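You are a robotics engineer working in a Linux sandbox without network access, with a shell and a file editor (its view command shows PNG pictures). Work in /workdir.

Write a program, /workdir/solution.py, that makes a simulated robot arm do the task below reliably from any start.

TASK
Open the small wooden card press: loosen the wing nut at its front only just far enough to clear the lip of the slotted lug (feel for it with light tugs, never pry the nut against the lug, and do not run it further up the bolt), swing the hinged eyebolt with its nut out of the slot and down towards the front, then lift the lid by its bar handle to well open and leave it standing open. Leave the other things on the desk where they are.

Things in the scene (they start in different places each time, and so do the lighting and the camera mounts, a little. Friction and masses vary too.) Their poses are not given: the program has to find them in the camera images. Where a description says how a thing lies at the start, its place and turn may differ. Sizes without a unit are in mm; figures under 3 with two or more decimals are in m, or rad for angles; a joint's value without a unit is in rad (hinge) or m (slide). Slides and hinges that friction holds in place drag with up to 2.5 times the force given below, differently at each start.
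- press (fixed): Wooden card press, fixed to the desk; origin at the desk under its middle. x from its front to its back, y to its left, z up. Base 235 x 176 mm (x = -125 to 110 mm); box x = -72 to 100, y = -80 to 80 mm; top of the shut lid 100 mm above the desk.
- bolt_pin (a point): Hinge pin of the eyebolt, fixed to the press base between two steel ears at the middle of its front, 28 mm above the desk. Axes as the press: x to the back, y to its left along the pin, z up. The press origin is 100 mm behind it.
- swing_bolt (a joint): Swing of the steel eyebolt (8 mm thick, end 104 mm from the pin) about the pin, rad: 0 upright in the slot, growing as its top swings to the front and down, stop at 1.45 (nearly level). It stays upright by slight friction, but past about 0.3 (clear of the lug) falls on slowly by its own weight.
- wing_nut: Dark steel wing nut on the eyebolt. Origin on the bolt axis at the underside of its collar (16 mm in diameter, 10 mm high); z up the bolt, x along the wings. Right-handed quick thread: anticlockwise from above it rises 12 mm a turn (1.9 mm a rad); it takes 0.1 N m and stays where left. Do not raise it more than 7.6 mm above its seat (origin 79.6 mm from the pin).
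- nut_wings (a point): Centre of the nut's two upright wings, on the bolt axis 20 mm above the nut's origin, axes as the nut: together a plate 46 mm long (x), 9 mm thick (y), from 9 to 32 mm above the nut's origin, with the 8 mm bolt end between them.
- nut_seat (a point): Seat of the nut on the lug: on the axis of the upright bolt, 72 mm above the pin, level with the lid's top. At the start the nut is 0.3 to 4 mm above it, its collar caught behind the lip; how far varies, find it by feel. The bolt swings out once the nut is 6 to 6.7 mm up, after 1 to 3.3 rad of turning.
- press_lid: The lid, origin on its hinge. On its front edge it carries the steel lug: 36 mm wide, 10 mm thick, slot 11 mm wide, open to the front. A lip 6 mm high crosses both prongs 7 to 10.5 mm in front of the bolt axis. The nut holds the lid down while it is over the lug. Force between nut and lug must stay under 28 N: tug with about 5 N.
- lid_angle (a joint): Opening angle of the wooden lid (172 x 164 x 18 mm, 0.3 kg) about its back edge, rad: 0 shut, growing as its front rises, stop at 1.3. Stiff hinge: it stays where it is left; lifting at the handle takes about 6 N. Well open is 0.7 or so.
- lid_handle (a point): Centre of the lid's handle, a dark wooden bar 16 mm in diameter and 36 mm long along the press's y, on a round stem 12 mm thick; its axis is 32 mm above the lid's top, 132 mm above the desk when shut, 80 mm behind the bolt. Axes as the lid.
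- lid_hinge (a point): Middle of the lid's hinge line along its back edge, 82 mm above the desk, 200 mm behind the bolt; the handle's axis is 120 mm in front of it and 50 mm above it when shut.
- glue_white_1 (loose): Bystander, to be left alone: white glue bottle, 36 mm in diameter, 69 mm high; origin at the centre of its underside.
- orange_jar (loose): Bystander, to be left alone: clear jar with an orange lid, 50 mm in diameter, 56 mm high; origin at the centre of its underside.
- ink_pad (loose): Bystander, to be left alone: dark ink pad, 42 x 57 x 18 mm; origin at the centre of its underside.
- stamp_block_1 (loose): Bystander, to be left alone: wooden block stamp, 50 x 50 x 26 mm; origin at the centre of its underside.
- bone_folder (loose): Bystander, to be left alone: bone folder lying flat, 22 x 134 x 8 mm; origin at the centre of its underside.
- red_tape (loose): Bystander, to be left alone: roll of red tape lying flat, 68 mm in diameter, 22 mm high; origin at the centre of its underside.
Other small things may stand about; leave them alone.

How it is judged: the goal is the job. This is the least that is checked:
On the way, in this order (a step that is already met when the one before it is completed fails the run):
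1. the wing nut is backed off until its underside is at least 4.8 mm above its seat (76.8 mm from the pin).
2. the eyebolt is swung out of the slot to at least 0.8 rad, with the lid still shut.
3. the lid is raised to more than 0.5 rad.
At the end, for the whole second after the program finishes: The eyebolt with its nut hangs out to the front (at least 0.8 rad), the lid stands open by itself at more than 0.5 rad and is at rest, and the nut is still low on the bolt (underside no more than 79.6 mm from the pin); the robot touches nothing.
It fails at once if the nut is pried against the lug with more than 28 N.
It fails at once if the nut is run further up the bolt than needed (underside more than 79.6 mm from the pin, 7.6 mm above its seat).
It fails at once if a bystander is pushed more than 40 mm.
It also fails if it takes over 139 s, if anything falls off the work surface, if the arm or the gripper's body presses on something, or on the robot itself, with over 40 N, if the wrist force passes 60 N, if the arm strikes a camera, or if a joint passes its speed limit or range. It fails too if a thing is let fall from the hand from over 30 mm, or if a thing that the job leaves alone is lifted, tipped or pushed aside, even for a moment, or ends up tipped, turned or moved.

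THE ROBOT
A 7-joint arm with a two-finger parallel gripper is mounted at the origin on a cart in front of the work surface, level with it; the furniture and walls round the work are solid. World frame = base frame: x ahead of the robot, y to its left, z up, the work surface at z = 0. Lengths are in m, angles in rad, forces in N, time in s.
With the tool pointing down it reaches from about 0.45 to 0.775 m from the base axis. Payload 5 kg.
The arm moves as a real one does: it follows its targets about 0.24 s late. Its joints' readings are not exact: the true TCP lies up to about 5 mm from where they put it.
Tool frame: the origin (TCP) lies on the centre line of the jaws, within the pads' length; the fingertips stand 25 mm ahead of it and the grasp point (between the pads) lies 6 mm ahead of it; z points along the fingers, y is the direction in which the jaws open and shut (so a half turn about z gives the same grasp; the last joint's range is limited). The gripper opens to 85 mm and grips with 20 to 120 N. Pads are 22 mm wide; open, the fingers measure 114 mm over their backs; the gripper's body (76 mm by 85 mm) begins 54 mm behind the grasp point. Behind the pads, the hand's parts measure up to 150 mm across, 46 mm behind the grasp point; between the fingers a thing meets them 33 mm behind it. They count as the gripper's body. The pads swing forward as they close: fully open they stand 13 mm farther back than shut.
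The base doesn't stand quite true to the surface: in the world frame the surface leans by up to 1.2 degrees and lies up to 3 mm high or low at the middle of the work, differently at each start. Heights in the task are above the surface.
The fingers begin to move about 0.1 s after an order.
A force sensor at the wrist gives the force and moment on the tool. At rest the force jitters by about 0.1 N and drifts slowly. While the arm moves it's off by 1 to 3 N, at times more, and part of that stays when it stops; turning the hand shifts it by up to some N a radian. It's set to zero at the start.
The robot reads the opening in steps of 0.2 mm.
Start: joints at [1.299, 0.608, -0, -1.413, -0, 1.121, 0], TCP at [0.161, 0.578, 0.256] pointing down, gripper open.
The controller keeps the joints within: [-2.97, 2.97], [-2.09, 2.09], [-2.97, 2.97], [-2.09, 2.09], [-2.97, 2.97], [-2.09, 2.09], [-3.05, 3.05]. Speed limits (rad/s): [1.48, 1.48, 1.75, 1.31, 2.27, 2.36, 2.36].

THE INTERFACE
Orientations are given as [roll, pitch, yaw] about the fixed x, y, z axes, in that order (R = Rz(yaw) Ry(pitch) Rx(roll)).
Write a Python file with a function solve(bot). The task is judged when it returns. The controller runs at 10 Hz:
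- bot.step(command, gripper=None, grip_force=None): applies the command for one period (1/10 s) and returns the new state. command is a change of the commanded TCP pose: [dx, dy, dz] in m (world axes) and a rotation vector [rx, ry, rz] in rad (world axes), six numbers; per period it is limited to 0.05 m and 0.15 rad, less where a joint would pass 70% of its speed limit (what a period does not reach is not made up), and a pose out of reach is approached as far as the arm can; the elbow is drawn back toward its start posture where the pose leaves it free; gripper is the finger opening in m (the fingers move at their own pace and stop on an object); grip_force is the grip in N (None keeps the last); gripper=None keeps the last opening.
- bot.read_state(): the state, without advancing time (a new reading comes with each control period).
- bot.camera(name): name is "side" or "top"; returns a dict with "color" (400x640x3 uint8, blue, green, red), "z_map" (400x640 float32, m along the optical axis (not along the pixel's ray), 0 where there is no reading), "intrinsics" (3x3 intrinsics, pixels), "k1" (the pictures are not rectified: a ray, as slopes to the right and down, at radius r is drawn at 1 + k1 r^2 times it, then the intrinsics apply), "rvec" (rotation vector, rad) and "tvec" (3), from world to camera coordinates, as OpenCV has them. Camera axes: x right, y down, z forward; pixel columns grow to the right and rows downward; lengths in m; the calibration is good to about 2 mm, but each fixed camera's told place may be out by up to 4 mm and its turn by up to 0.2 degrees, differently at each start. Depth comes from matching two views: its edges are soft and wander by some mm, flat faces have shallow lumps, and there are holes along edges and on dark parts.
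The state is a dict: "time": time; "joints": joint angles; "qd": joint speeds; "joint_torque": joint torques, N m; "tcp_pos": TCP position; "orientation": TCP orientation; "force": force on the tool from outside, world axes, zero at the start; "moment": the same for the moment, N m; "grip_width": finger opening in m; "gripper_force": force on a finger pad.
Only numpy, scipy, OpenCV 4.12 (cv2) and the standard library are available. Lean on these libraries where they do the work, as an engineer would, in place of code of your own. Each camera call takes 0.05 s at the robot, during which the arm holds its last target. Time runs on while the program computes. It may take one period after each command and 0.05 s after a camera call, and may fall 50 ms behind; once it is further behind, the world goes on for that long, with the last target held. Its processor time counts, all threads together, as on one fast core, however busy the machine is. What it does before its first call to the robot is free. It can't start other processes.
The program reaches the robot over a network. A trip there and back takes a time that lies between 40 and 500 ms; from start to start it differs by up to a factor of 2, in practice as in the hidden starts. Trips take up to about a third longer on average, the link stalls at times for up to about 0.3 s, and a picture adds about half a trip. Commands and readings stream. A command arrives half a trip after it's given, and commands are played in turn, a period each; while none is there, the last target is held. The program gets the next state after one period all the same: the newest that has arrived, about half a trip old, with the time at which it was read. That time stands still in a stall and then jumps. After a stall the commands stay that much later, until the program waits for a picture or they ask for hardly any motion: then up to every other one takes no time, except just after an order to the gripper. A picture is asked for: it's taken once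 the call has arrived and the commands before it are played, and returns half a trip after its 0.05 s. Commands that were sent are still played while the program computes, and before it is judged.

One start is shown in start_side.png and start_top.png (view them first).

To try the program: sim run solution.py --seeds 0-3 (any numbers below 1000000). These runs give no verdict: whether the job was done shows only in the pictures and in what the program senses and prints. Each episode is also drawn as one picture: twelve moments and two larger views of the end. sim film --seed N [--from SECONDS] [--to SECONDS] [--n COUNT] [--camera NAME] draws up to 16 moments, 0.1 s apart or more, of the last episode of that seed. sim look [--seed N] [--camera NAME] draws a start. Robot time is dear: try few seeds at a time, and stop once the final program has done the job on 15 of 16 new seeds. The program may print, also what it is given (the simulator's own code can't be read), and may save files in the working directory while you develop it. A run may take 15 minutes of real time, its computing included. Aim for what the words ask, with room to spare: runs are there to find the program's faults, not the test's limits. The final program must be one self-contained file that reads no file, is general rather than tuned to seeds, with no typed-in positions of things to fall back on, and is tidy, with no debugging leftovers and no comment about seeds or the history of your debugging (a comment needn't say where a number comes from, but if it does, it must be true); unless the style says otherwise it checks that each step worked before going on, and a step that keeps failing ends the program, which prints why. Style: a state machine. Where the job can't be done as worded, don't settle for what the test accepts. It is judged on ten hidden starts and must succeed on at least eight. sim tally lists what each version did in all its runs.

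View /workdir/start_side.png

View /workdir/start_top.png

```bash
cd /workdir; ls -la; sim --help; sim run --help; sim look --help; sim film --help; nproc; python -V
```

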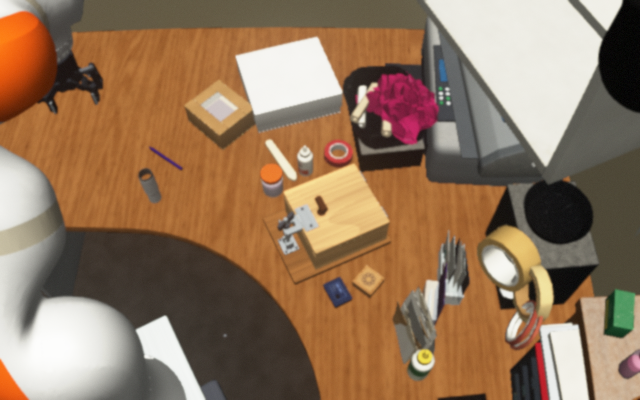

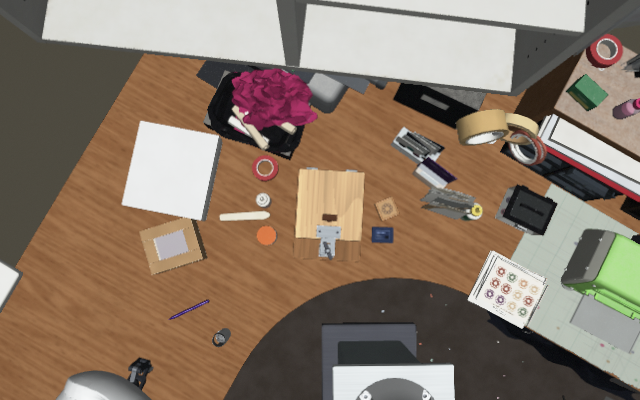

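```text
total 684
drwxr-xr-x  3 agent agent   4096 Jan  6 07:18 .
drwxr-xr-x 23 root  root    4096 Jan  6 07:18 ..
drwxr-xr-x  2 agent agent   4096 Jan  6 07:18 pics
-rw-r--r--  1 agent agent 344553 Jan  1  1970 start_side.png
-rw-r--r--  1 agent agent 337413 Jan  1  1970 start_top.png
usage: sim [-h] {run,look,film,tally} ...

positional arguments:
  {run,look,film,tally}

options:
  -h, --help            show this help message and exit
usage: sim run [-h] [--seeds SEEDS] [--film] program

positional arguments:
  program

options:
  -h, --help     show this help message and exit
  --seeds SEEDS
  --film
usage: sim look [-h] [--seed SEED] [--camera CAMERA]

options:
  -h, --help       show this help message and exit
  --seed SEED
  --camera CAMERA
usage: sim film [-h] [--seed SEED] [--from START] [--to STOP] [--n N]
                [--camera CAMERA]

options:
  -h, --help       show this help message and exit
  --seed SEED
  --from START
  --to STOP
  --n N
  --camera CAMERA
4
Python 3.13.15
```

```bash
cd /workdir; mkdir -p data; cat > probe.py <<'E'
import numpy as np, time, pickle, os
def solve(bot):
    s=bot.read_state(); print(s)
    out={'state':s}
    for n in ('top','side'):
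        out[n]=[bot.camera(n) for _ in range(3)]
        print(bot.read_state()['time'])
    k=len(os.listdir('/workdir/data'))
    pickle.dump(out,open('/workdir/data/c%d_%d.pkl'%(k,os.getpid()),'wb'))
    print(k,os.getpid())
E
sim run probe.py --seeds 0-5; ls data pics; sim tally
```

```text
seed 0: ran (4.41 s)
  peaks (forces smoothed over 0.04 s; joint_speed as a share of its limit): {'wrist_N': 0.04, 'joint_speed': 0.0}
  printed:
    {'time': 0.0, 'joints': array([ 1.29897387e+00,  6.07785580e-01,  4.99359066e-05, -1.41318973e+00,
           -2.39719516e-08,  1.12053205e+00,  4.93618406e-05]), 'qd': array([-0.00061016, -0.00022287, -0.00036558, -0.0001684 ,  0.00037844,
            0.00064683,  0.00016442]), 'joint_torque': array([-2.16287418e-01, -5.83963394e+01, -5.86553480e-01,  2.36932738e+01,
           -6.45132920e-01,  3.31400384e-02,  5.67616594e-03]), 'tcp_pos': array([0.16106928, 0.57798937, 0.25633344]), 'orientation': array([-3.14156416e+00, -8.52866822e-05,  1.29896551e+00]), 'force': array([0., 0., 0.]), 'moment': array([-0.00215246, -0.00139229, -0.00323764]), 'gripper_force': 0.0, 'grip_width': 0.08541}
    1.3917
    2.95
    0 875
seed 1: ran (4.92 s)
  peaks (forces smoothed over 0.04 s; joint_speed as a share of its limit): {'wrist_N': 0.03, 'joint_speed': 0.0}
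  printed:
    {'time': 0.0, 'joints': array([ 1.29900574e+00,  6.07814605e-01,  5.93271821e-06, -1.41322113e+00,
            8.81911644e-06,  1.12061574e+00, -1.32358146e-05]), 'qd': array([-4.91838763e-04,  5.10891338e-05,  6.15238894e-04,  5.94760991e-04,
            2.60199786e-04,  1.12254429e-03,  1.88303387e-04]), 'joint_torque': array([-9.37513086e-01, -5.78218241e+01, -9.18275789e-01,  2.39313104e+01,
           -6.75722810e-01, -9.49967815e-03,  5.57653604e-03]), 'tcp_pos': array([0.16106139, 0.57794999, 0.25630472]), 'orientation': array([-3.14158132e+00,  5.88206690e-05,  1.29902001e+00]), 'force': array([0., 0., 0.]), 'moment': array([ 0.00319493, -0.00730986,  0.0021627 ]), 'gripper_force': 0.0, 'grip_width': 0.08541}
    1.675
    3.45
    3 876
seed 2: ran (4.71 s)
  peaks (forces smoothed over 0.04 s; joint_speed as a share of its limit): {'wrist_N': 0.03, 'joint_speed': 0.0}
  printed:
    {'time': 0.0, 'joints': array([ 1.29904818e+00,  6.07815737e-01,  2.63740789e-05, -1.41319258e+00,
           -2.56667018e-05,  1.12064112e+00,  7.95287587e-06]), 'qd': array([ 3.33193891e-04,  4.45757943e-05,  2.35024513e-04, -7.25242586e-04,
            2.72791044e-04,  2.98915500e-04,  9.17615824e-06]), 'joint_torque': array([-4.21480132e-02, -5.85221353e+01, -5.11974937e-01,  2.36392409e+01,
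           -6.34656237e-01,  4.37973064e-02, -9.75183364e-04]), 'tcp_pos': array([0.16103574, 0.57796308, 0.25631433]), 'orientation': array([3.14158461e+00, 5.67763110e-05, 1.29907304e+00]), 'force': array([0., 0., 0.]), 'moment': array([ 0.00080463,  0.00419782, -0.00228629]), 'gripper_force': 0.0, 'grip_width': 0.08541}
    1.5583
    3.2167
    1 879
seed 3: ran (4.88 s)
  peaks (forces smoothed over 0.04 s; joint_speed as a share of its limit): {'wrist_N': 0.04, 'joint_speed': 0.0}
  printed:
    {'time': 0.0, 'joints': array([ 1.29901740e+00,  6.07809989e-01, -5.35357519e-06, -1.41319620e+00,
            5.13784222e-05,  1.12059875e+00,  1.77828739e-05]), 'qd': array([-7.25360546e-06,  2.82372686e-04,  1.25323253e-04, -2.15775729e-04,
           -4.96198701e-05,  7.02837392e-04,  3.45382626e-04]), 'joint_torque': array([ 1.00325378e+00, -5.83900603e+01, -8.12974471e-03,  2.36823824e+01,
           -5.91298520e-01,  3.74902854e-02,  6.82573106e-03]), 'tcp_pos': array([0.1610549 , 0.57796874, 0.25631647]), 'orientation': array([-3.14154945e+00,  1.22860164e-05,  1.29897286e+00]), 'force': array([0., 0., 0.]), 'moment': array([-0.00212637, -0.00295603, -0.00452029]), 'gripper_force': 0.0, 'grip_width': 0.08541}
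    1.6417
    3.4083
    2 877
seed 4: ran (5.65 s)
  peaks (forces smoothed over 0.04 s; joint_speed as a share of its limit): {'wrist_N': 0.03, 'joint_speed': 0.0}
  printed:
    {'time': 0.0, 'joints': array([ 1.29901319e+00,  6.07816001e-01,  1.73183255e-05, -1.41317093e+00,
            1.54103084e-05,  1.12059676e+00, -5.07988856e-05]), 'qd': array([-1.84415581e-04, -1.74808818e-04, -1.99046559e-04,  5.11228779e-04,
            5.20252935e-04,  7.03420841e-04, -6.76178852e-05]), 'joint_torque': array([-6.31179104e-01, -5.78022156e+01, -7.78612282e-01,  2.39418949e+01,
           -6.69382920e-01, -5.99904473e-03, -2.45306756e-03]), 'tcp_pos': array([0.16105687, 0.57797988, 0.25632196]), 'orientation': array([-3.14156889e+00, -8.95882838e-06,  1.29907150e+00]), 'force': array([0., 0., 0.]), 'moment': array([ 0.00839607, -0.00603041,  0.00901641]), 'gripper_force': 0.0, 'grip_width': 0.08541}
    1.925
    3.9667
    5 911
seed 5: ran (4.08 s)
  peaks (forces smoothed over 0.04 s; joint_speed as a share of its limit): {'wrist_N': 0.03, 'joint_speed': 0.0}
  printed:
    {'time': 0.0, 'joints': array([ 1.29901988e+00,  6.07782365e-01,  9.06677527e-06, -1.41324460e+00,
            2.15554290e-05,  1.12055711e+00, -6.06298965e-05]), 'qd': array([-0.0003264 , -0.00052426,  0.00032595, -0.00022708,  0.00013848,
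           -0.00115431, -0.00025958]), 'joint_torque': array([-3.05111951e-01, -5.86016849e+01, -6.35412919e-01,  2.35987264e+01,
           -6.49616122e-01,  4.81344836e-02,  8.18887317e-03]), 'tcp_pos': array([0.16105091, 0.57796216, 0.25631561]), 'orientation': array([-3.14156807e+00, -8.58004880e-06,  1.29907857e+00]), 'force': array([0., 0., 0.]), 'moment': array([-0.00070956,  0.00189928,  0.00304456]), 'gripper_force': 0.0, 'grip_width': 0.08541}
    1.3333
    2.6583
    4 914
6 run
data:
c0_875.pkl
c1_879.pkl
c2_877.pkl
c3_876.pkl
c4_914.pkl
c5_911.pkl

pics:
version 1, probe.py: 6 runs, on seeds 0-5; peak wrist force 0 N, highest fall 0 mm, largest shift of a thing to be left alone 0 mm
The program as it stands hasn't run.
```

```bash
cd /workdir; cat > viz.py <<'E'
import numpy as np, cv2, pickle, glob
np.set_printoptions(precision=4,suppress=True)
def cloud(c):
    K=c['intrinsics'];v,u=np.mgrid[:400,:640]
    xd=(u-K[0,2])/K[0,0];yd=(v-K[1,2])/K[1,1];x,y=xd,yd
    for _ in range(8):
        f=1+c['k1']*(x*x+y*y);x,y=xd/f,yd/f
    z=c['z_map'];R=cv2.Rodrigues(np.array(c['rvec'],float))[0]
    return (np.stack([x*z,y*z,z],-1)-np.ravel(c['tvec']))@R
def proj(c,P):
    return cv2.projectPoints(np.array(P,float).reshape(-1,3),np.array(c['rvec'],float),np.array(c['tvec'],float),np.array(c['intrinsics'],float),np.array([c['k1'],0,0,0.]))[0].reshape(-1,2)
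if __name__=='__main__':
  rows=[];full=[]
  for f in sorted(glob.glob('data/c*.pkl')):
    d=pickle.load(open(f,'rb'));row=[]
    for n in('top','side'):
        c=d[n][0];R=cv2.Rodrigues(np.array(c['rvec'],float))[0]
        print(f,n,-R.T@c['tvec'],R[2],c['intrinsics'][0],c['k1'])
        P=cloud(c)
        u,v=proj(c,[0.62,0,0.08])[0].astype(int)
        h=np.clip((P[...,2]+.01)/.16*255,0,255).astype(np.uint8);h=cv2.applyColorMap(h,cv2.COLORMAP_TURBO);h[c['z_map']==0]=0
        for im in(c['color'],h): row.append(cv2.resize(im[v-75:v+75,u-75:u+75],None,fx=3,fy=3,interpolation=cv2.INTER_NEAREST))
    rows.append(np.hstack(row))
  cv2.imwrite('pics/a.png',np.vstack(rows[:3]));cv2.imwrite('pics/b.png',np.vstack(rows[3:]))
E
python viz.py
```

View /workdir/pics/a.png

View /workdir/pics/b.png

```text
data/c0_875.pkl top [0.4686 0.2121 1.4157] [ 0.0749  0.0096 -0.9971] [537.7505   0.     318.2209] -0.03304632941206011
data/c0_875.pkl side [ 0.1932 -0.3927  1.2205] [ 0.2714  0.4496 -0.851 ] [616.7602   0.     320.2399] -0.2309847023366707
data/c1_879.pkl top [0.4498 0.1899 1.4355] [ 0.0751  0.0162 -0.997 ] [537.7505   0.     318.2209] -0.03304632941206011
data/c1_879.pkl side [ 0.2105 -0.3973  1.2319] [ 0.2698  0.4672 -0.842 ] [616.7602   0.     320.2399] -0.2309847023366707
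data/c2_877.pkl top [0.4419 0.201  1.4275] [ 0.0781  0.0093 -0.9969] [537.7505   0.     318.2209] -0.03304632941206011
data/c2_877.pkl side [ 0.168  -0.3906  1.2251] [ 0.2916  0.4506 -0.8438] [616.7602   0.     320.2399] -0.2309847023366707
data/c3_876.pkl top [0.4937 0.2179 1.4111] [ 0.0339 -0.009  -0.9994] [537.7505   0.     318.2209] -0.03304632941206011
data/c3_876.pkl side [ 0.2311 -0.3725  1.2534] [ 0.2399  0.4214 -0.8746] [616.7602   0.     320.2399] -0.2309847023366707
data/c4_914.pkl top [0.4451 0.1911 1.4373] [ 0.084   0.0133 -0.9964] [537.7505   0.     318.2209] -0.03304632941206011
data/c4_914.pkl side [ 0.2239 -0.4041  1.22  ] [ 0.2457  0.4744 -0.8453] [616.7602   0.     320.2399] -0.2309847023366707
data/c5_911.pkl top [0.4884 0.2208 1.4112] [ 0.0668 -0.0113 -0.9977] [537.7505   0.     318.2209] -0.03304632941206011
data/c5_911.pkl side [ 0.2151 -0.3674  1.2575] [ 0.2674  0.4246 -0.865 ] [616.7602   0.     320.2399] -0.2309847023366707
```

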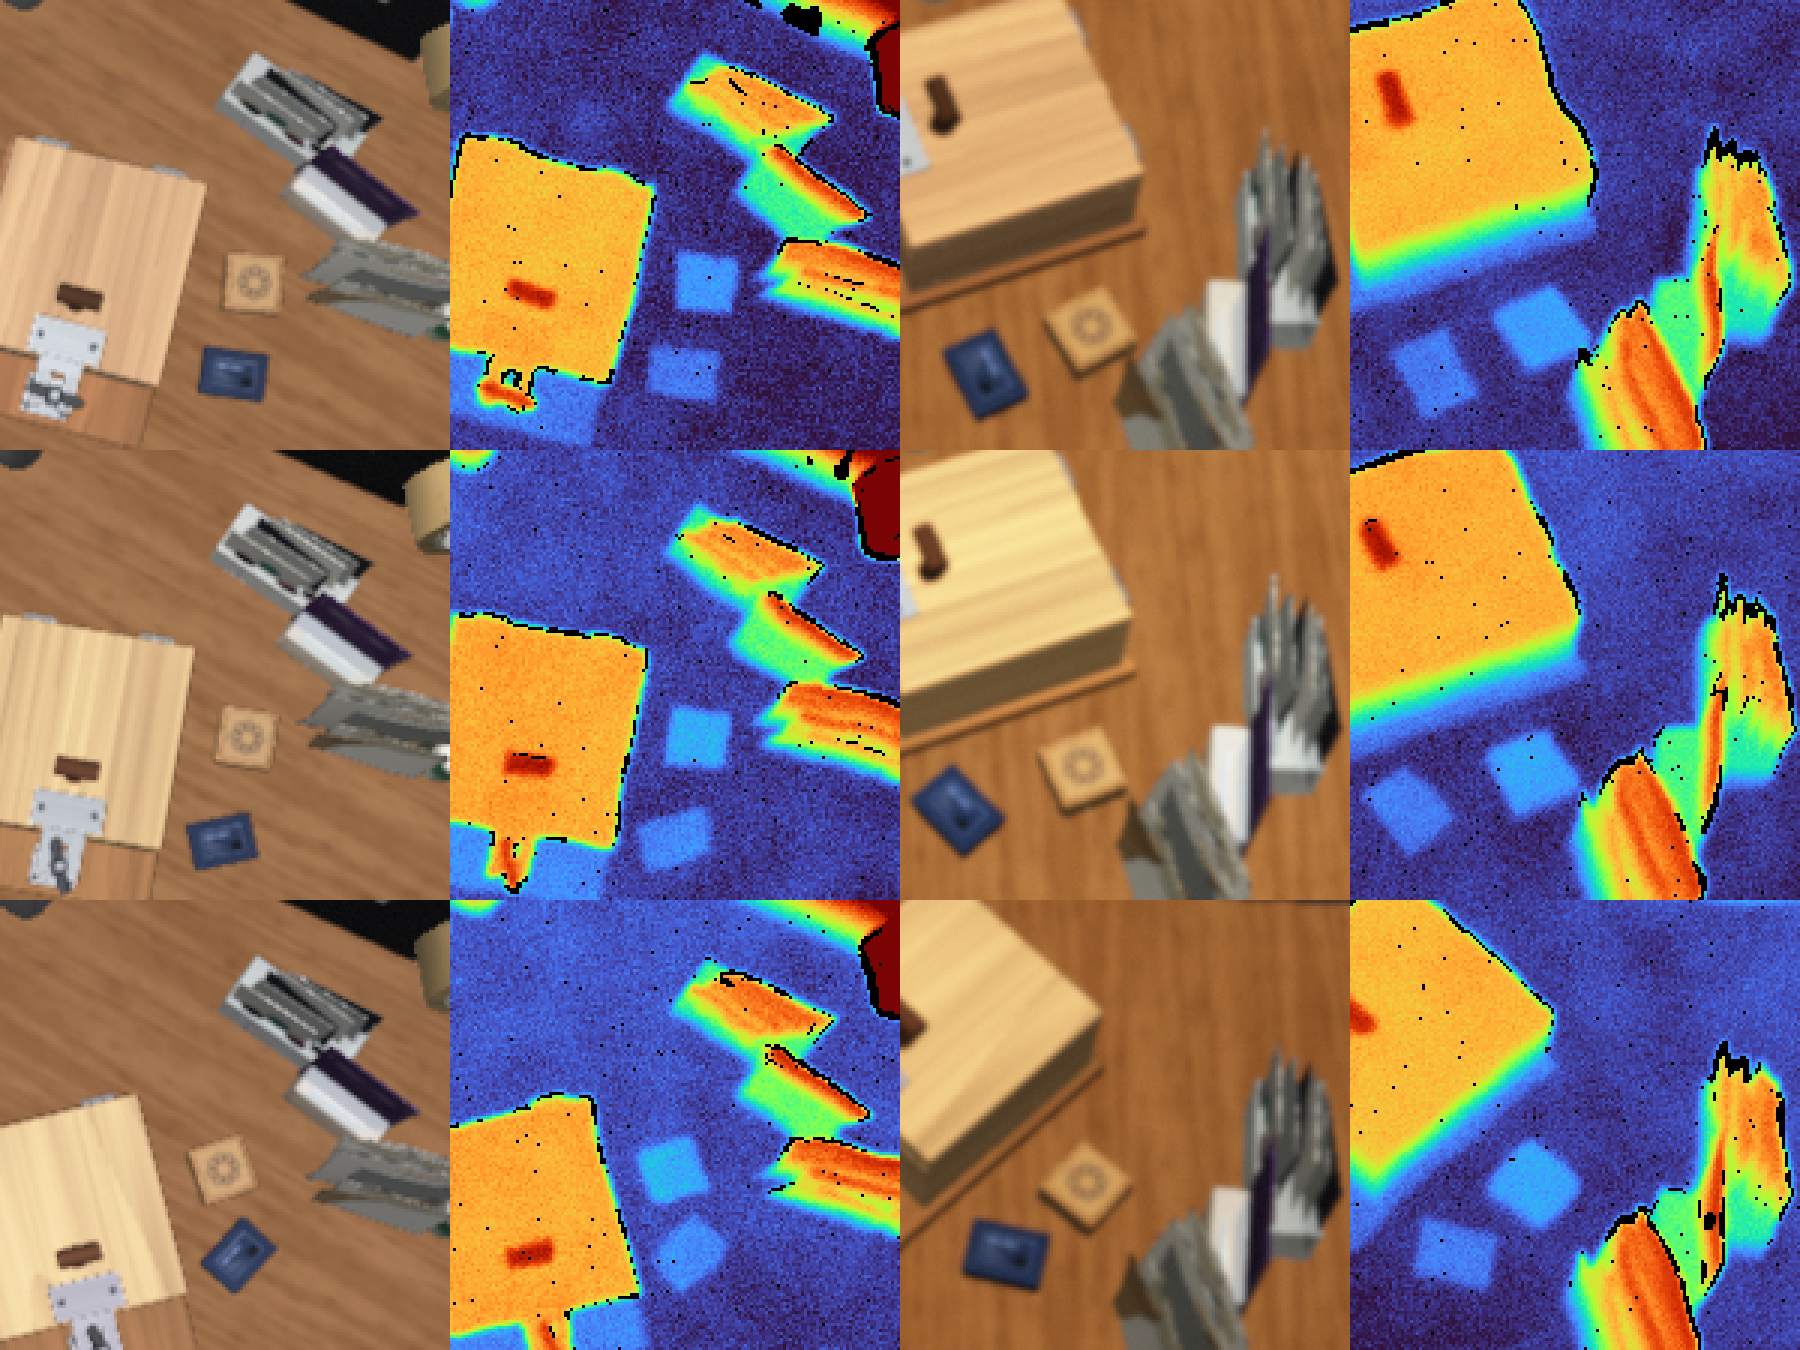

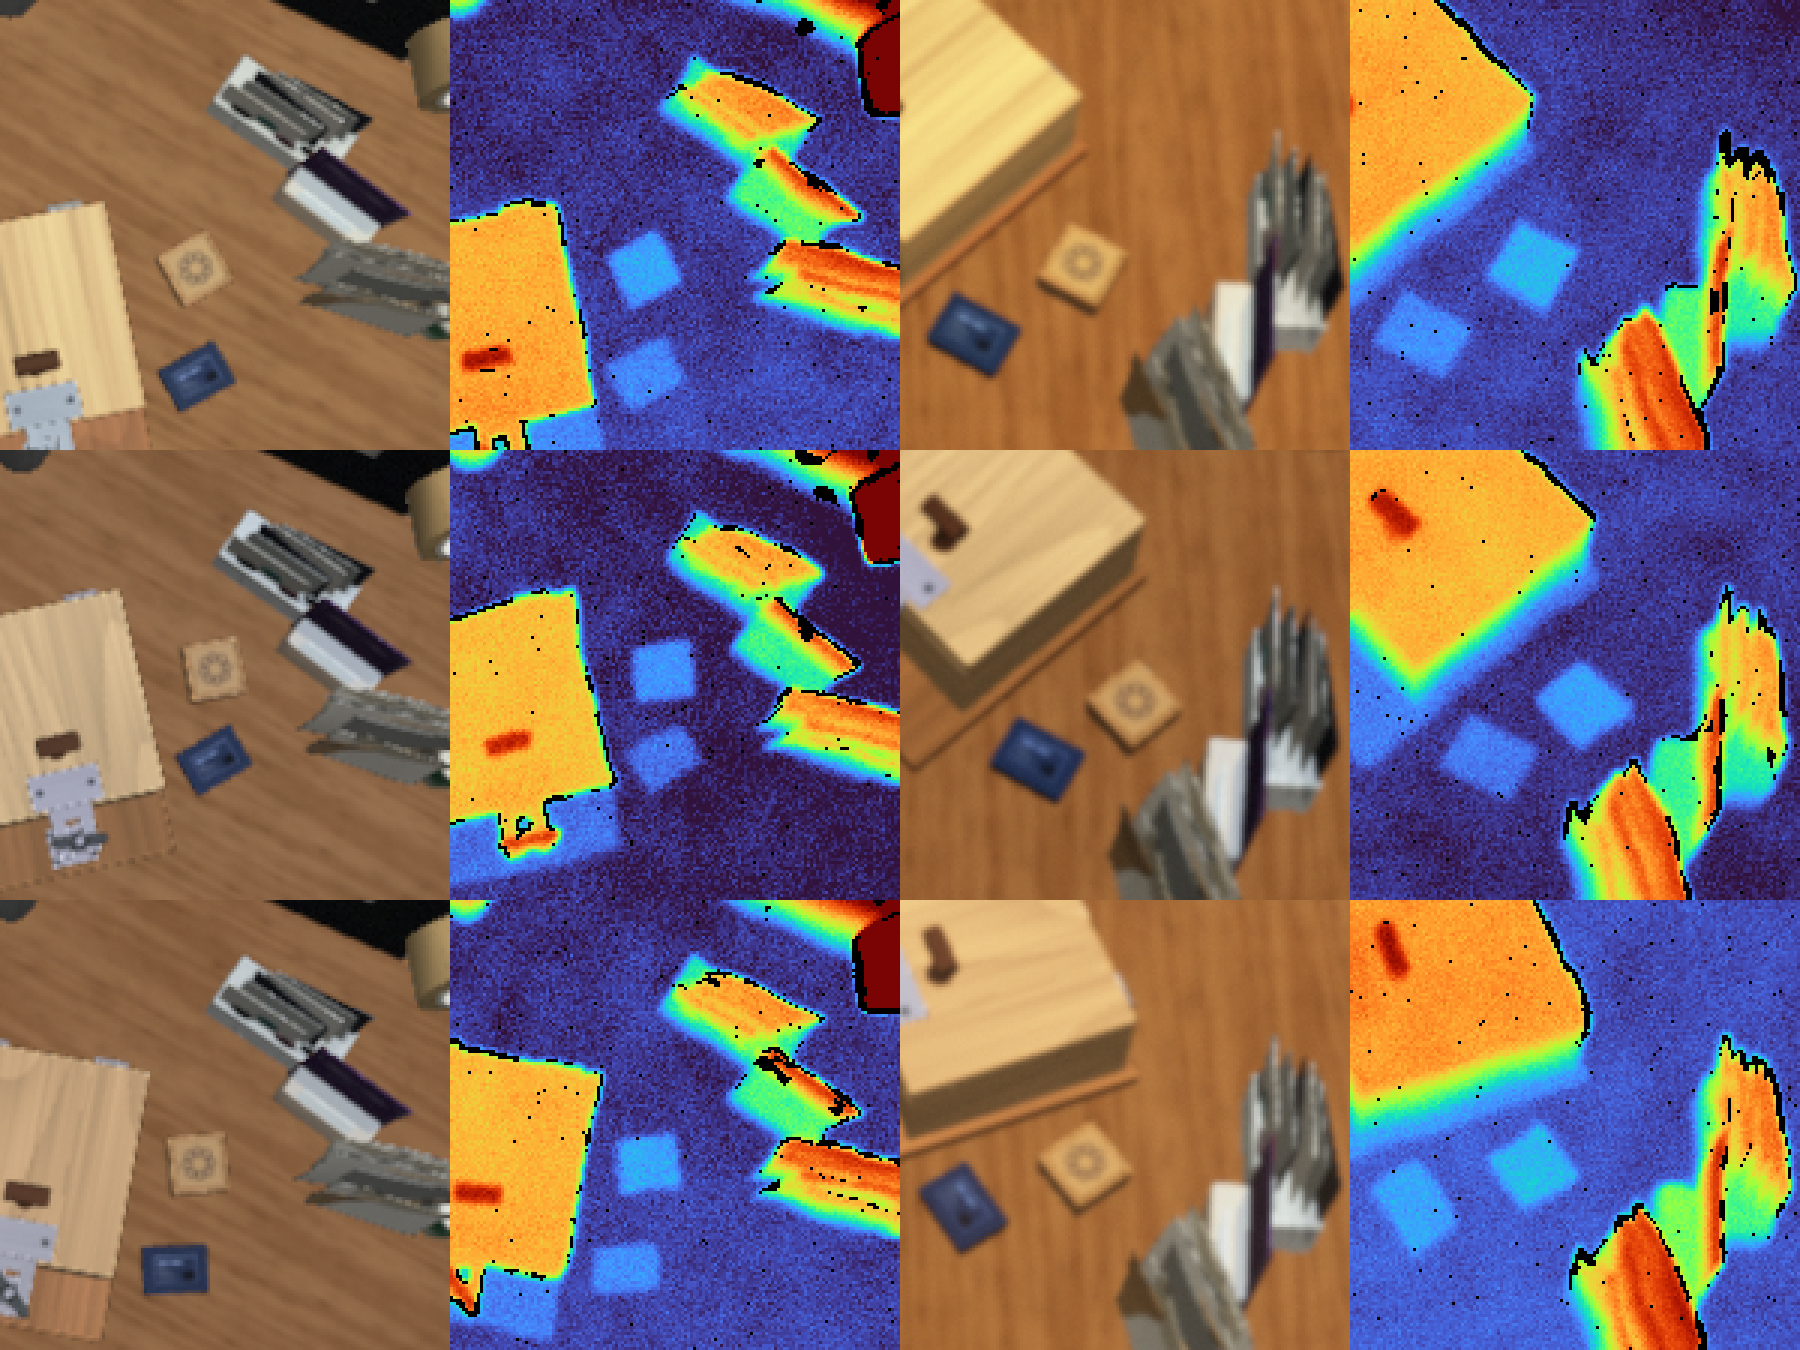

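```bash
cd /workdir; cat > perc.py <<'E'
import numpy as np, cv2
from scipy import ndimage, optimize
from scipy.spatial.transform import Rotation as Rot

LID_TOP=0.100; LID_SIZE=np.array([0.172,0.164]); LID_CENTRE_X=0.014
BOLT_X=-0.100; HANDLE=np.array([-0.020,0,0.132])

class StepFailed(Exception): pass

class View:
    def __init__(self, shots):
        shot = shots[0]
        self.K = np.asarray(shot["intrinsics"], float)
        self.k1 = float(shot["k1"])
        self.R = Rot.from_rotvec(np.ravel(shot["rvec"])).as_matrix()
        self.t = np.ravel(shot["tvec"])
        self.colour = np.mean([s["color"] for s in shots], axis=0, dtype=np.float32)
        depths = np.array([s["z_map"] for s in shots])
        count = (depths > 0).sum(axis=0)
        self.valid = count > 0
        depth = depths.sum(axis=0) / np.maximum(count, 1)
        rows, cols = np.indices(depth.shape, dtype=np.float32)
        x, y = (cols - self.K[0, 2]) / self.K[0, 0], (rows - self.K[1, 2]) / self.K[1, 1]
        r2, scale = x * x + y * y, 1.0
        for _ in range(6):
            scale = 1 / (1 + self.k1 * r2 * scale ** 2)
        self.points = (np.dstack([x * scale * depth, y * scale * depth, depth]) - self.t) @ self.R

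    def colour_at(self, points):
        p = points @ self.R.T + self.t
        ray = p[..., :2] / p[..., 2:]
        ray *= 1 + self.k1 * (ray ** 2).sum(axis=-1, keepdims=True)
        pixel = (ray * np.diag(self.K)[:2] + self.K[:2, 2]).astype(np.float32)
        return cv2.remap(self.colour, pixel, None, cv2.INTER_LINEAR)

class Frame:
    def __init__(self, origin, R): self.origin,self.R=origin,R
    def world(self,p): return np.asarray(p)@self.R.T+self.origin
    def local(self,p): return (np.asarray(p)-self.origin)@self.R

def fit_desk(view):
    p=view.points[::3,::3][view.valid[::3,::3]]
    p=p[(np.abs(p[:,2])<0.03)&(np.hypot(p[:,0],p[:,1])>0.45)&(np.hypot(p[:,0],p[:,1])<0.9)]
    A=np.c_[p[:,:2],np.ones(len(p))]
    c=np.array([0,0,np.median(p[:,2])])
    for band in (.015,.01,.006,.004,.003,.003):
        k=np.abs(A@c-p[:,2])<band
        c=np.linalg.lstsq(A[k],p[k,2],rcond=None)[0]
    z=np.array([-c[0],-c[1],1]);z/=np.linalg.norm(z)
    x=np.cross([0,1,0],z);x/=np.linalg.norm(x)
    return Frame(np.array([0,0,c[2]]),np.c_[x,np.cross(z,x),z])

def rz(a): return Rot.from_rotvec([0,0,a]).as_matrix()

def find_lid(view,desk):
    p=desk.local(view.points)
    level=(view.valid&(np.abs(p[...,2]-LID_TOP)<0.008)).astype(np.uint8)
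    level=cv2.morphologyEx(level,cv2.MORPH_CLOSE,np.ones((3,3)))
    n,labels,stats,_=cv2.connectedComponentsWithStats(cv2.morphologyEx(level,cv2.MORPH_OPEN,np.ones((21,21))))
    best=None
    for i in range(1,n):
        q=p[(labels==i)&view.valid]; q=q[np.abs(q[:,2]-LID_TOP)<0.008]
        c,size,ang=cv2.minAreaRect(q[:,:2].astype(np.float32))
        print('  cand',np.round(c,3),np.round(size,3),ang,np.median(q[:,2]))
        if np.abs(np.array(size)-LID_SIZE.mean()).max()>0.025: continue
        for k in range(4):
            R=rz(np.radians(ang)+k*np.pi/2)
            f=Frame(desk.world(np.r_[c,np.median(q[:,2])-LID_TOP]-R[:,0]*LID_CENTRE_X),desk.R@R)
            near=f.local(view.points[view.valid&(np.abs(p[...,2]-0.128)<0.012)])
            sc=(np.abs(near[:,:2]-HANDLE[:2])<[0.012,0.02]).all(1).sum()
            if best is None or sc>best[0]: best=sc,f
    print('  score',best[0])
    return best[1]
E
cat > v2.py <<'E'
from perc import *
import pickle,glob
np.set_printoptions(precision=4,suppress=True)
rows=[]
for f in sorted(glob.glob('data/c*.pkl')):
    d=pickle.load(open(f,'rb'));T,S=View(d['top']),View(d['side'])
    dk=fit_desk(T);ds=fit_desk(S);print(f,dk.R[:,2],dk.world([.55,.2,0]),ds.R[:,2],ds.world([.55,.2,0]))
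    F=find_lid(T,dk);G=find_lid(S,ds);print(F.origin,np.arctan2(F.R[1,0],F.R[0,0]),G.origin,np.arctan2(G.R[1,0],G.R[0,0]),F.world([-.1,0,.1]))
    row=[]
    def ortho(V,xs,ys,z):
        X,Y=np.meshgrid(xs,ys,indexing='ij');return V.colour_at(F.world(np.dstack([X,Y,X*0+z]))).astype(np.uint8)
    for V in(T,S):
        im=ortho(V,np.linspace(.15,-.15,400),np.linspace(.15,-.15,400),.1)
        cv2.rectangle(im,(int(200-82/.75),int(200-100/.75)),(int(200+82/.75),int(200+72/.75)),(0,255,0));row.append(im)
    for V in(T,S):
        im=ortho(V,np.linspace(-.05,-.15,400),np.linspace(.05,-.05,400),.13);cv2.circle(im,(200,200),92,(0,255,0));row.append(im)
    q=F.local(np.vstack([T.points[T.valid]]));q=q[(np.hypot(q[:,0]+.1,q[:,1])<.045)&(q[:,2]>.09)]
    im=np.zeros((400,400,3),np.uint8)
    for a in q[np.argsort(q[:,2])]:
        cv2.circle(im,(int(200-a[1]*4000),int(200-(a[0]+.1)*4000)),5,cv2.applyColorMap(np.uint8([[np.clip((a[2]-.09)/.05*255,0,255)]]),cv2.COLORMAP_TURBO)[0,0].tolist(),-1)
    row.append(im)
    rows.append(np.hstack(row))
cv2.imwrite('pics/a.png',np.vstack(rows[:3]));cv2.imwrite('pics/b.png',np.vstack(rows[3:]))
E
python v2.py
```

View /workdir/pics/a.png

View /workdir/pics/b.png

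```text
data/c0_875.pkl [ 0.0025 -0.0103  0.9999] [ 0.55    0.2    -0.0013] [ 0.0019 -0.0137  0.9999] [0.55   0.2    0.0001]
  cand [0.603 0.119] [0.166 0.155] 89.82373809814453 0.10031802545321533
  score 60
  cand [0.584 0.124] [0.165 0.181] 75.08649444580078 0.10019925379209887
  score 120
[ 0.5886  0.1188 -0.0019] -0.003076195910758 [ 0.5704  0.1276 -0.0008] -0.2602684430879757 [0.4889 0.118  0.0983]
data/c1_879.pkl [-0.0033 -0.0147  0.9999] [0.55   0.2    0.0033] [-0.0069 -0.0178  0.9998] [0.55   0.2    0.0015]
  cand [0.585 0.125] [0.16  0.154] 88.28050994873047 0.09971663751260869
  score 86
  cand [0.573 0.132] [0.168 0.182] 78.67827606201172 0.10026063227099916
  score 93
[0.5707 0.1253 0.0019] -0.030007622312086306 [0.5589 0.135  0.0007] -0.1975707964024289 [0.4704 0.1268 0.1016]
data/c2_877.pkl [-0.0171 -0.0021  0.9999] [0.5499 0.2    0.002 ] [-0.0202 -0.0022  0.9998] [ 0.5499  0.2    -0.0025]
  cand [0.551 0.138] [0.156 0.159] 8.200223922729492 0.0995656271361304
  score 101
  cand [0.542 0.136] [0.189 0.162] 12.465639114379883 0.09985491327488699
  score 102
[0.5372 0.1358 0.0012] 0.14314196008921873 [ 0.5282  0.1332 -0.0032] 0.21761118504611304 [0.4365 0.1213 0.0994]
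data/c3_876.pkl [ 0.019  -0.0005  0.9998] [0.5499 0.2    0.0004] [0.0169 0.0017 0.9999] [0.5499 0.2    0.0009]
  cand [0.552 0.167] [0.162 0.15 ] 89.01319885253906 0.0999249765496755
  score 70
  cand [0.539 0.159] [0.188 0.166] 9.17618465423584 0.10025013461580048
  score 102
[0.538  0.1674 0.0005] -0.017226038580743546 [0.5255 0.1567 0.0016] 0.16017770934311576 [0.44   0.169  0.1024]
data/c4_914.pkl [ 0.0016 -0.0162  0.9999] [ 0.55    0.2    -0.0024] [-0.0006 -0.0193  0.9998] [0.55   0.2    0.0007]
  cand [0.605 0.159] [0.147 0.156] 7.378565311431885 0.09911412203891104
  score 55
  cand [0.586 0.153] [0.188 0.163] 15.09638786315918 0.10015639065125845
  score 86
[ 0.5914  0.1571 -0.004 ] 0.12876325301156633 [ 0.5728  0.1493 -0.0001] 0.26343568198416123 [0.4924 0.1426 0.0959]
data/c5_911.pkl [0.0136 0.0033 0.9999] [ 0.5499  0.2    -0.0006] [0.0132 0.0031 0.9999] [0.5499 0.2    0.0059]
  cand [0.604 0.163] [0.162 0.158] 86.58489990234375 0.09935218109354506
  score 84
  cand [0.595 0.156] [0.164 0.18 ] 76.90250396728516 0.09958388826904942
  score 96
[ 0.59    0.1638 -0.0017] -0.05960979057134647 [0.5813 0.1594 0.0052] -0.22861061530652804 [0.4915 0.1701 0.0997]
```

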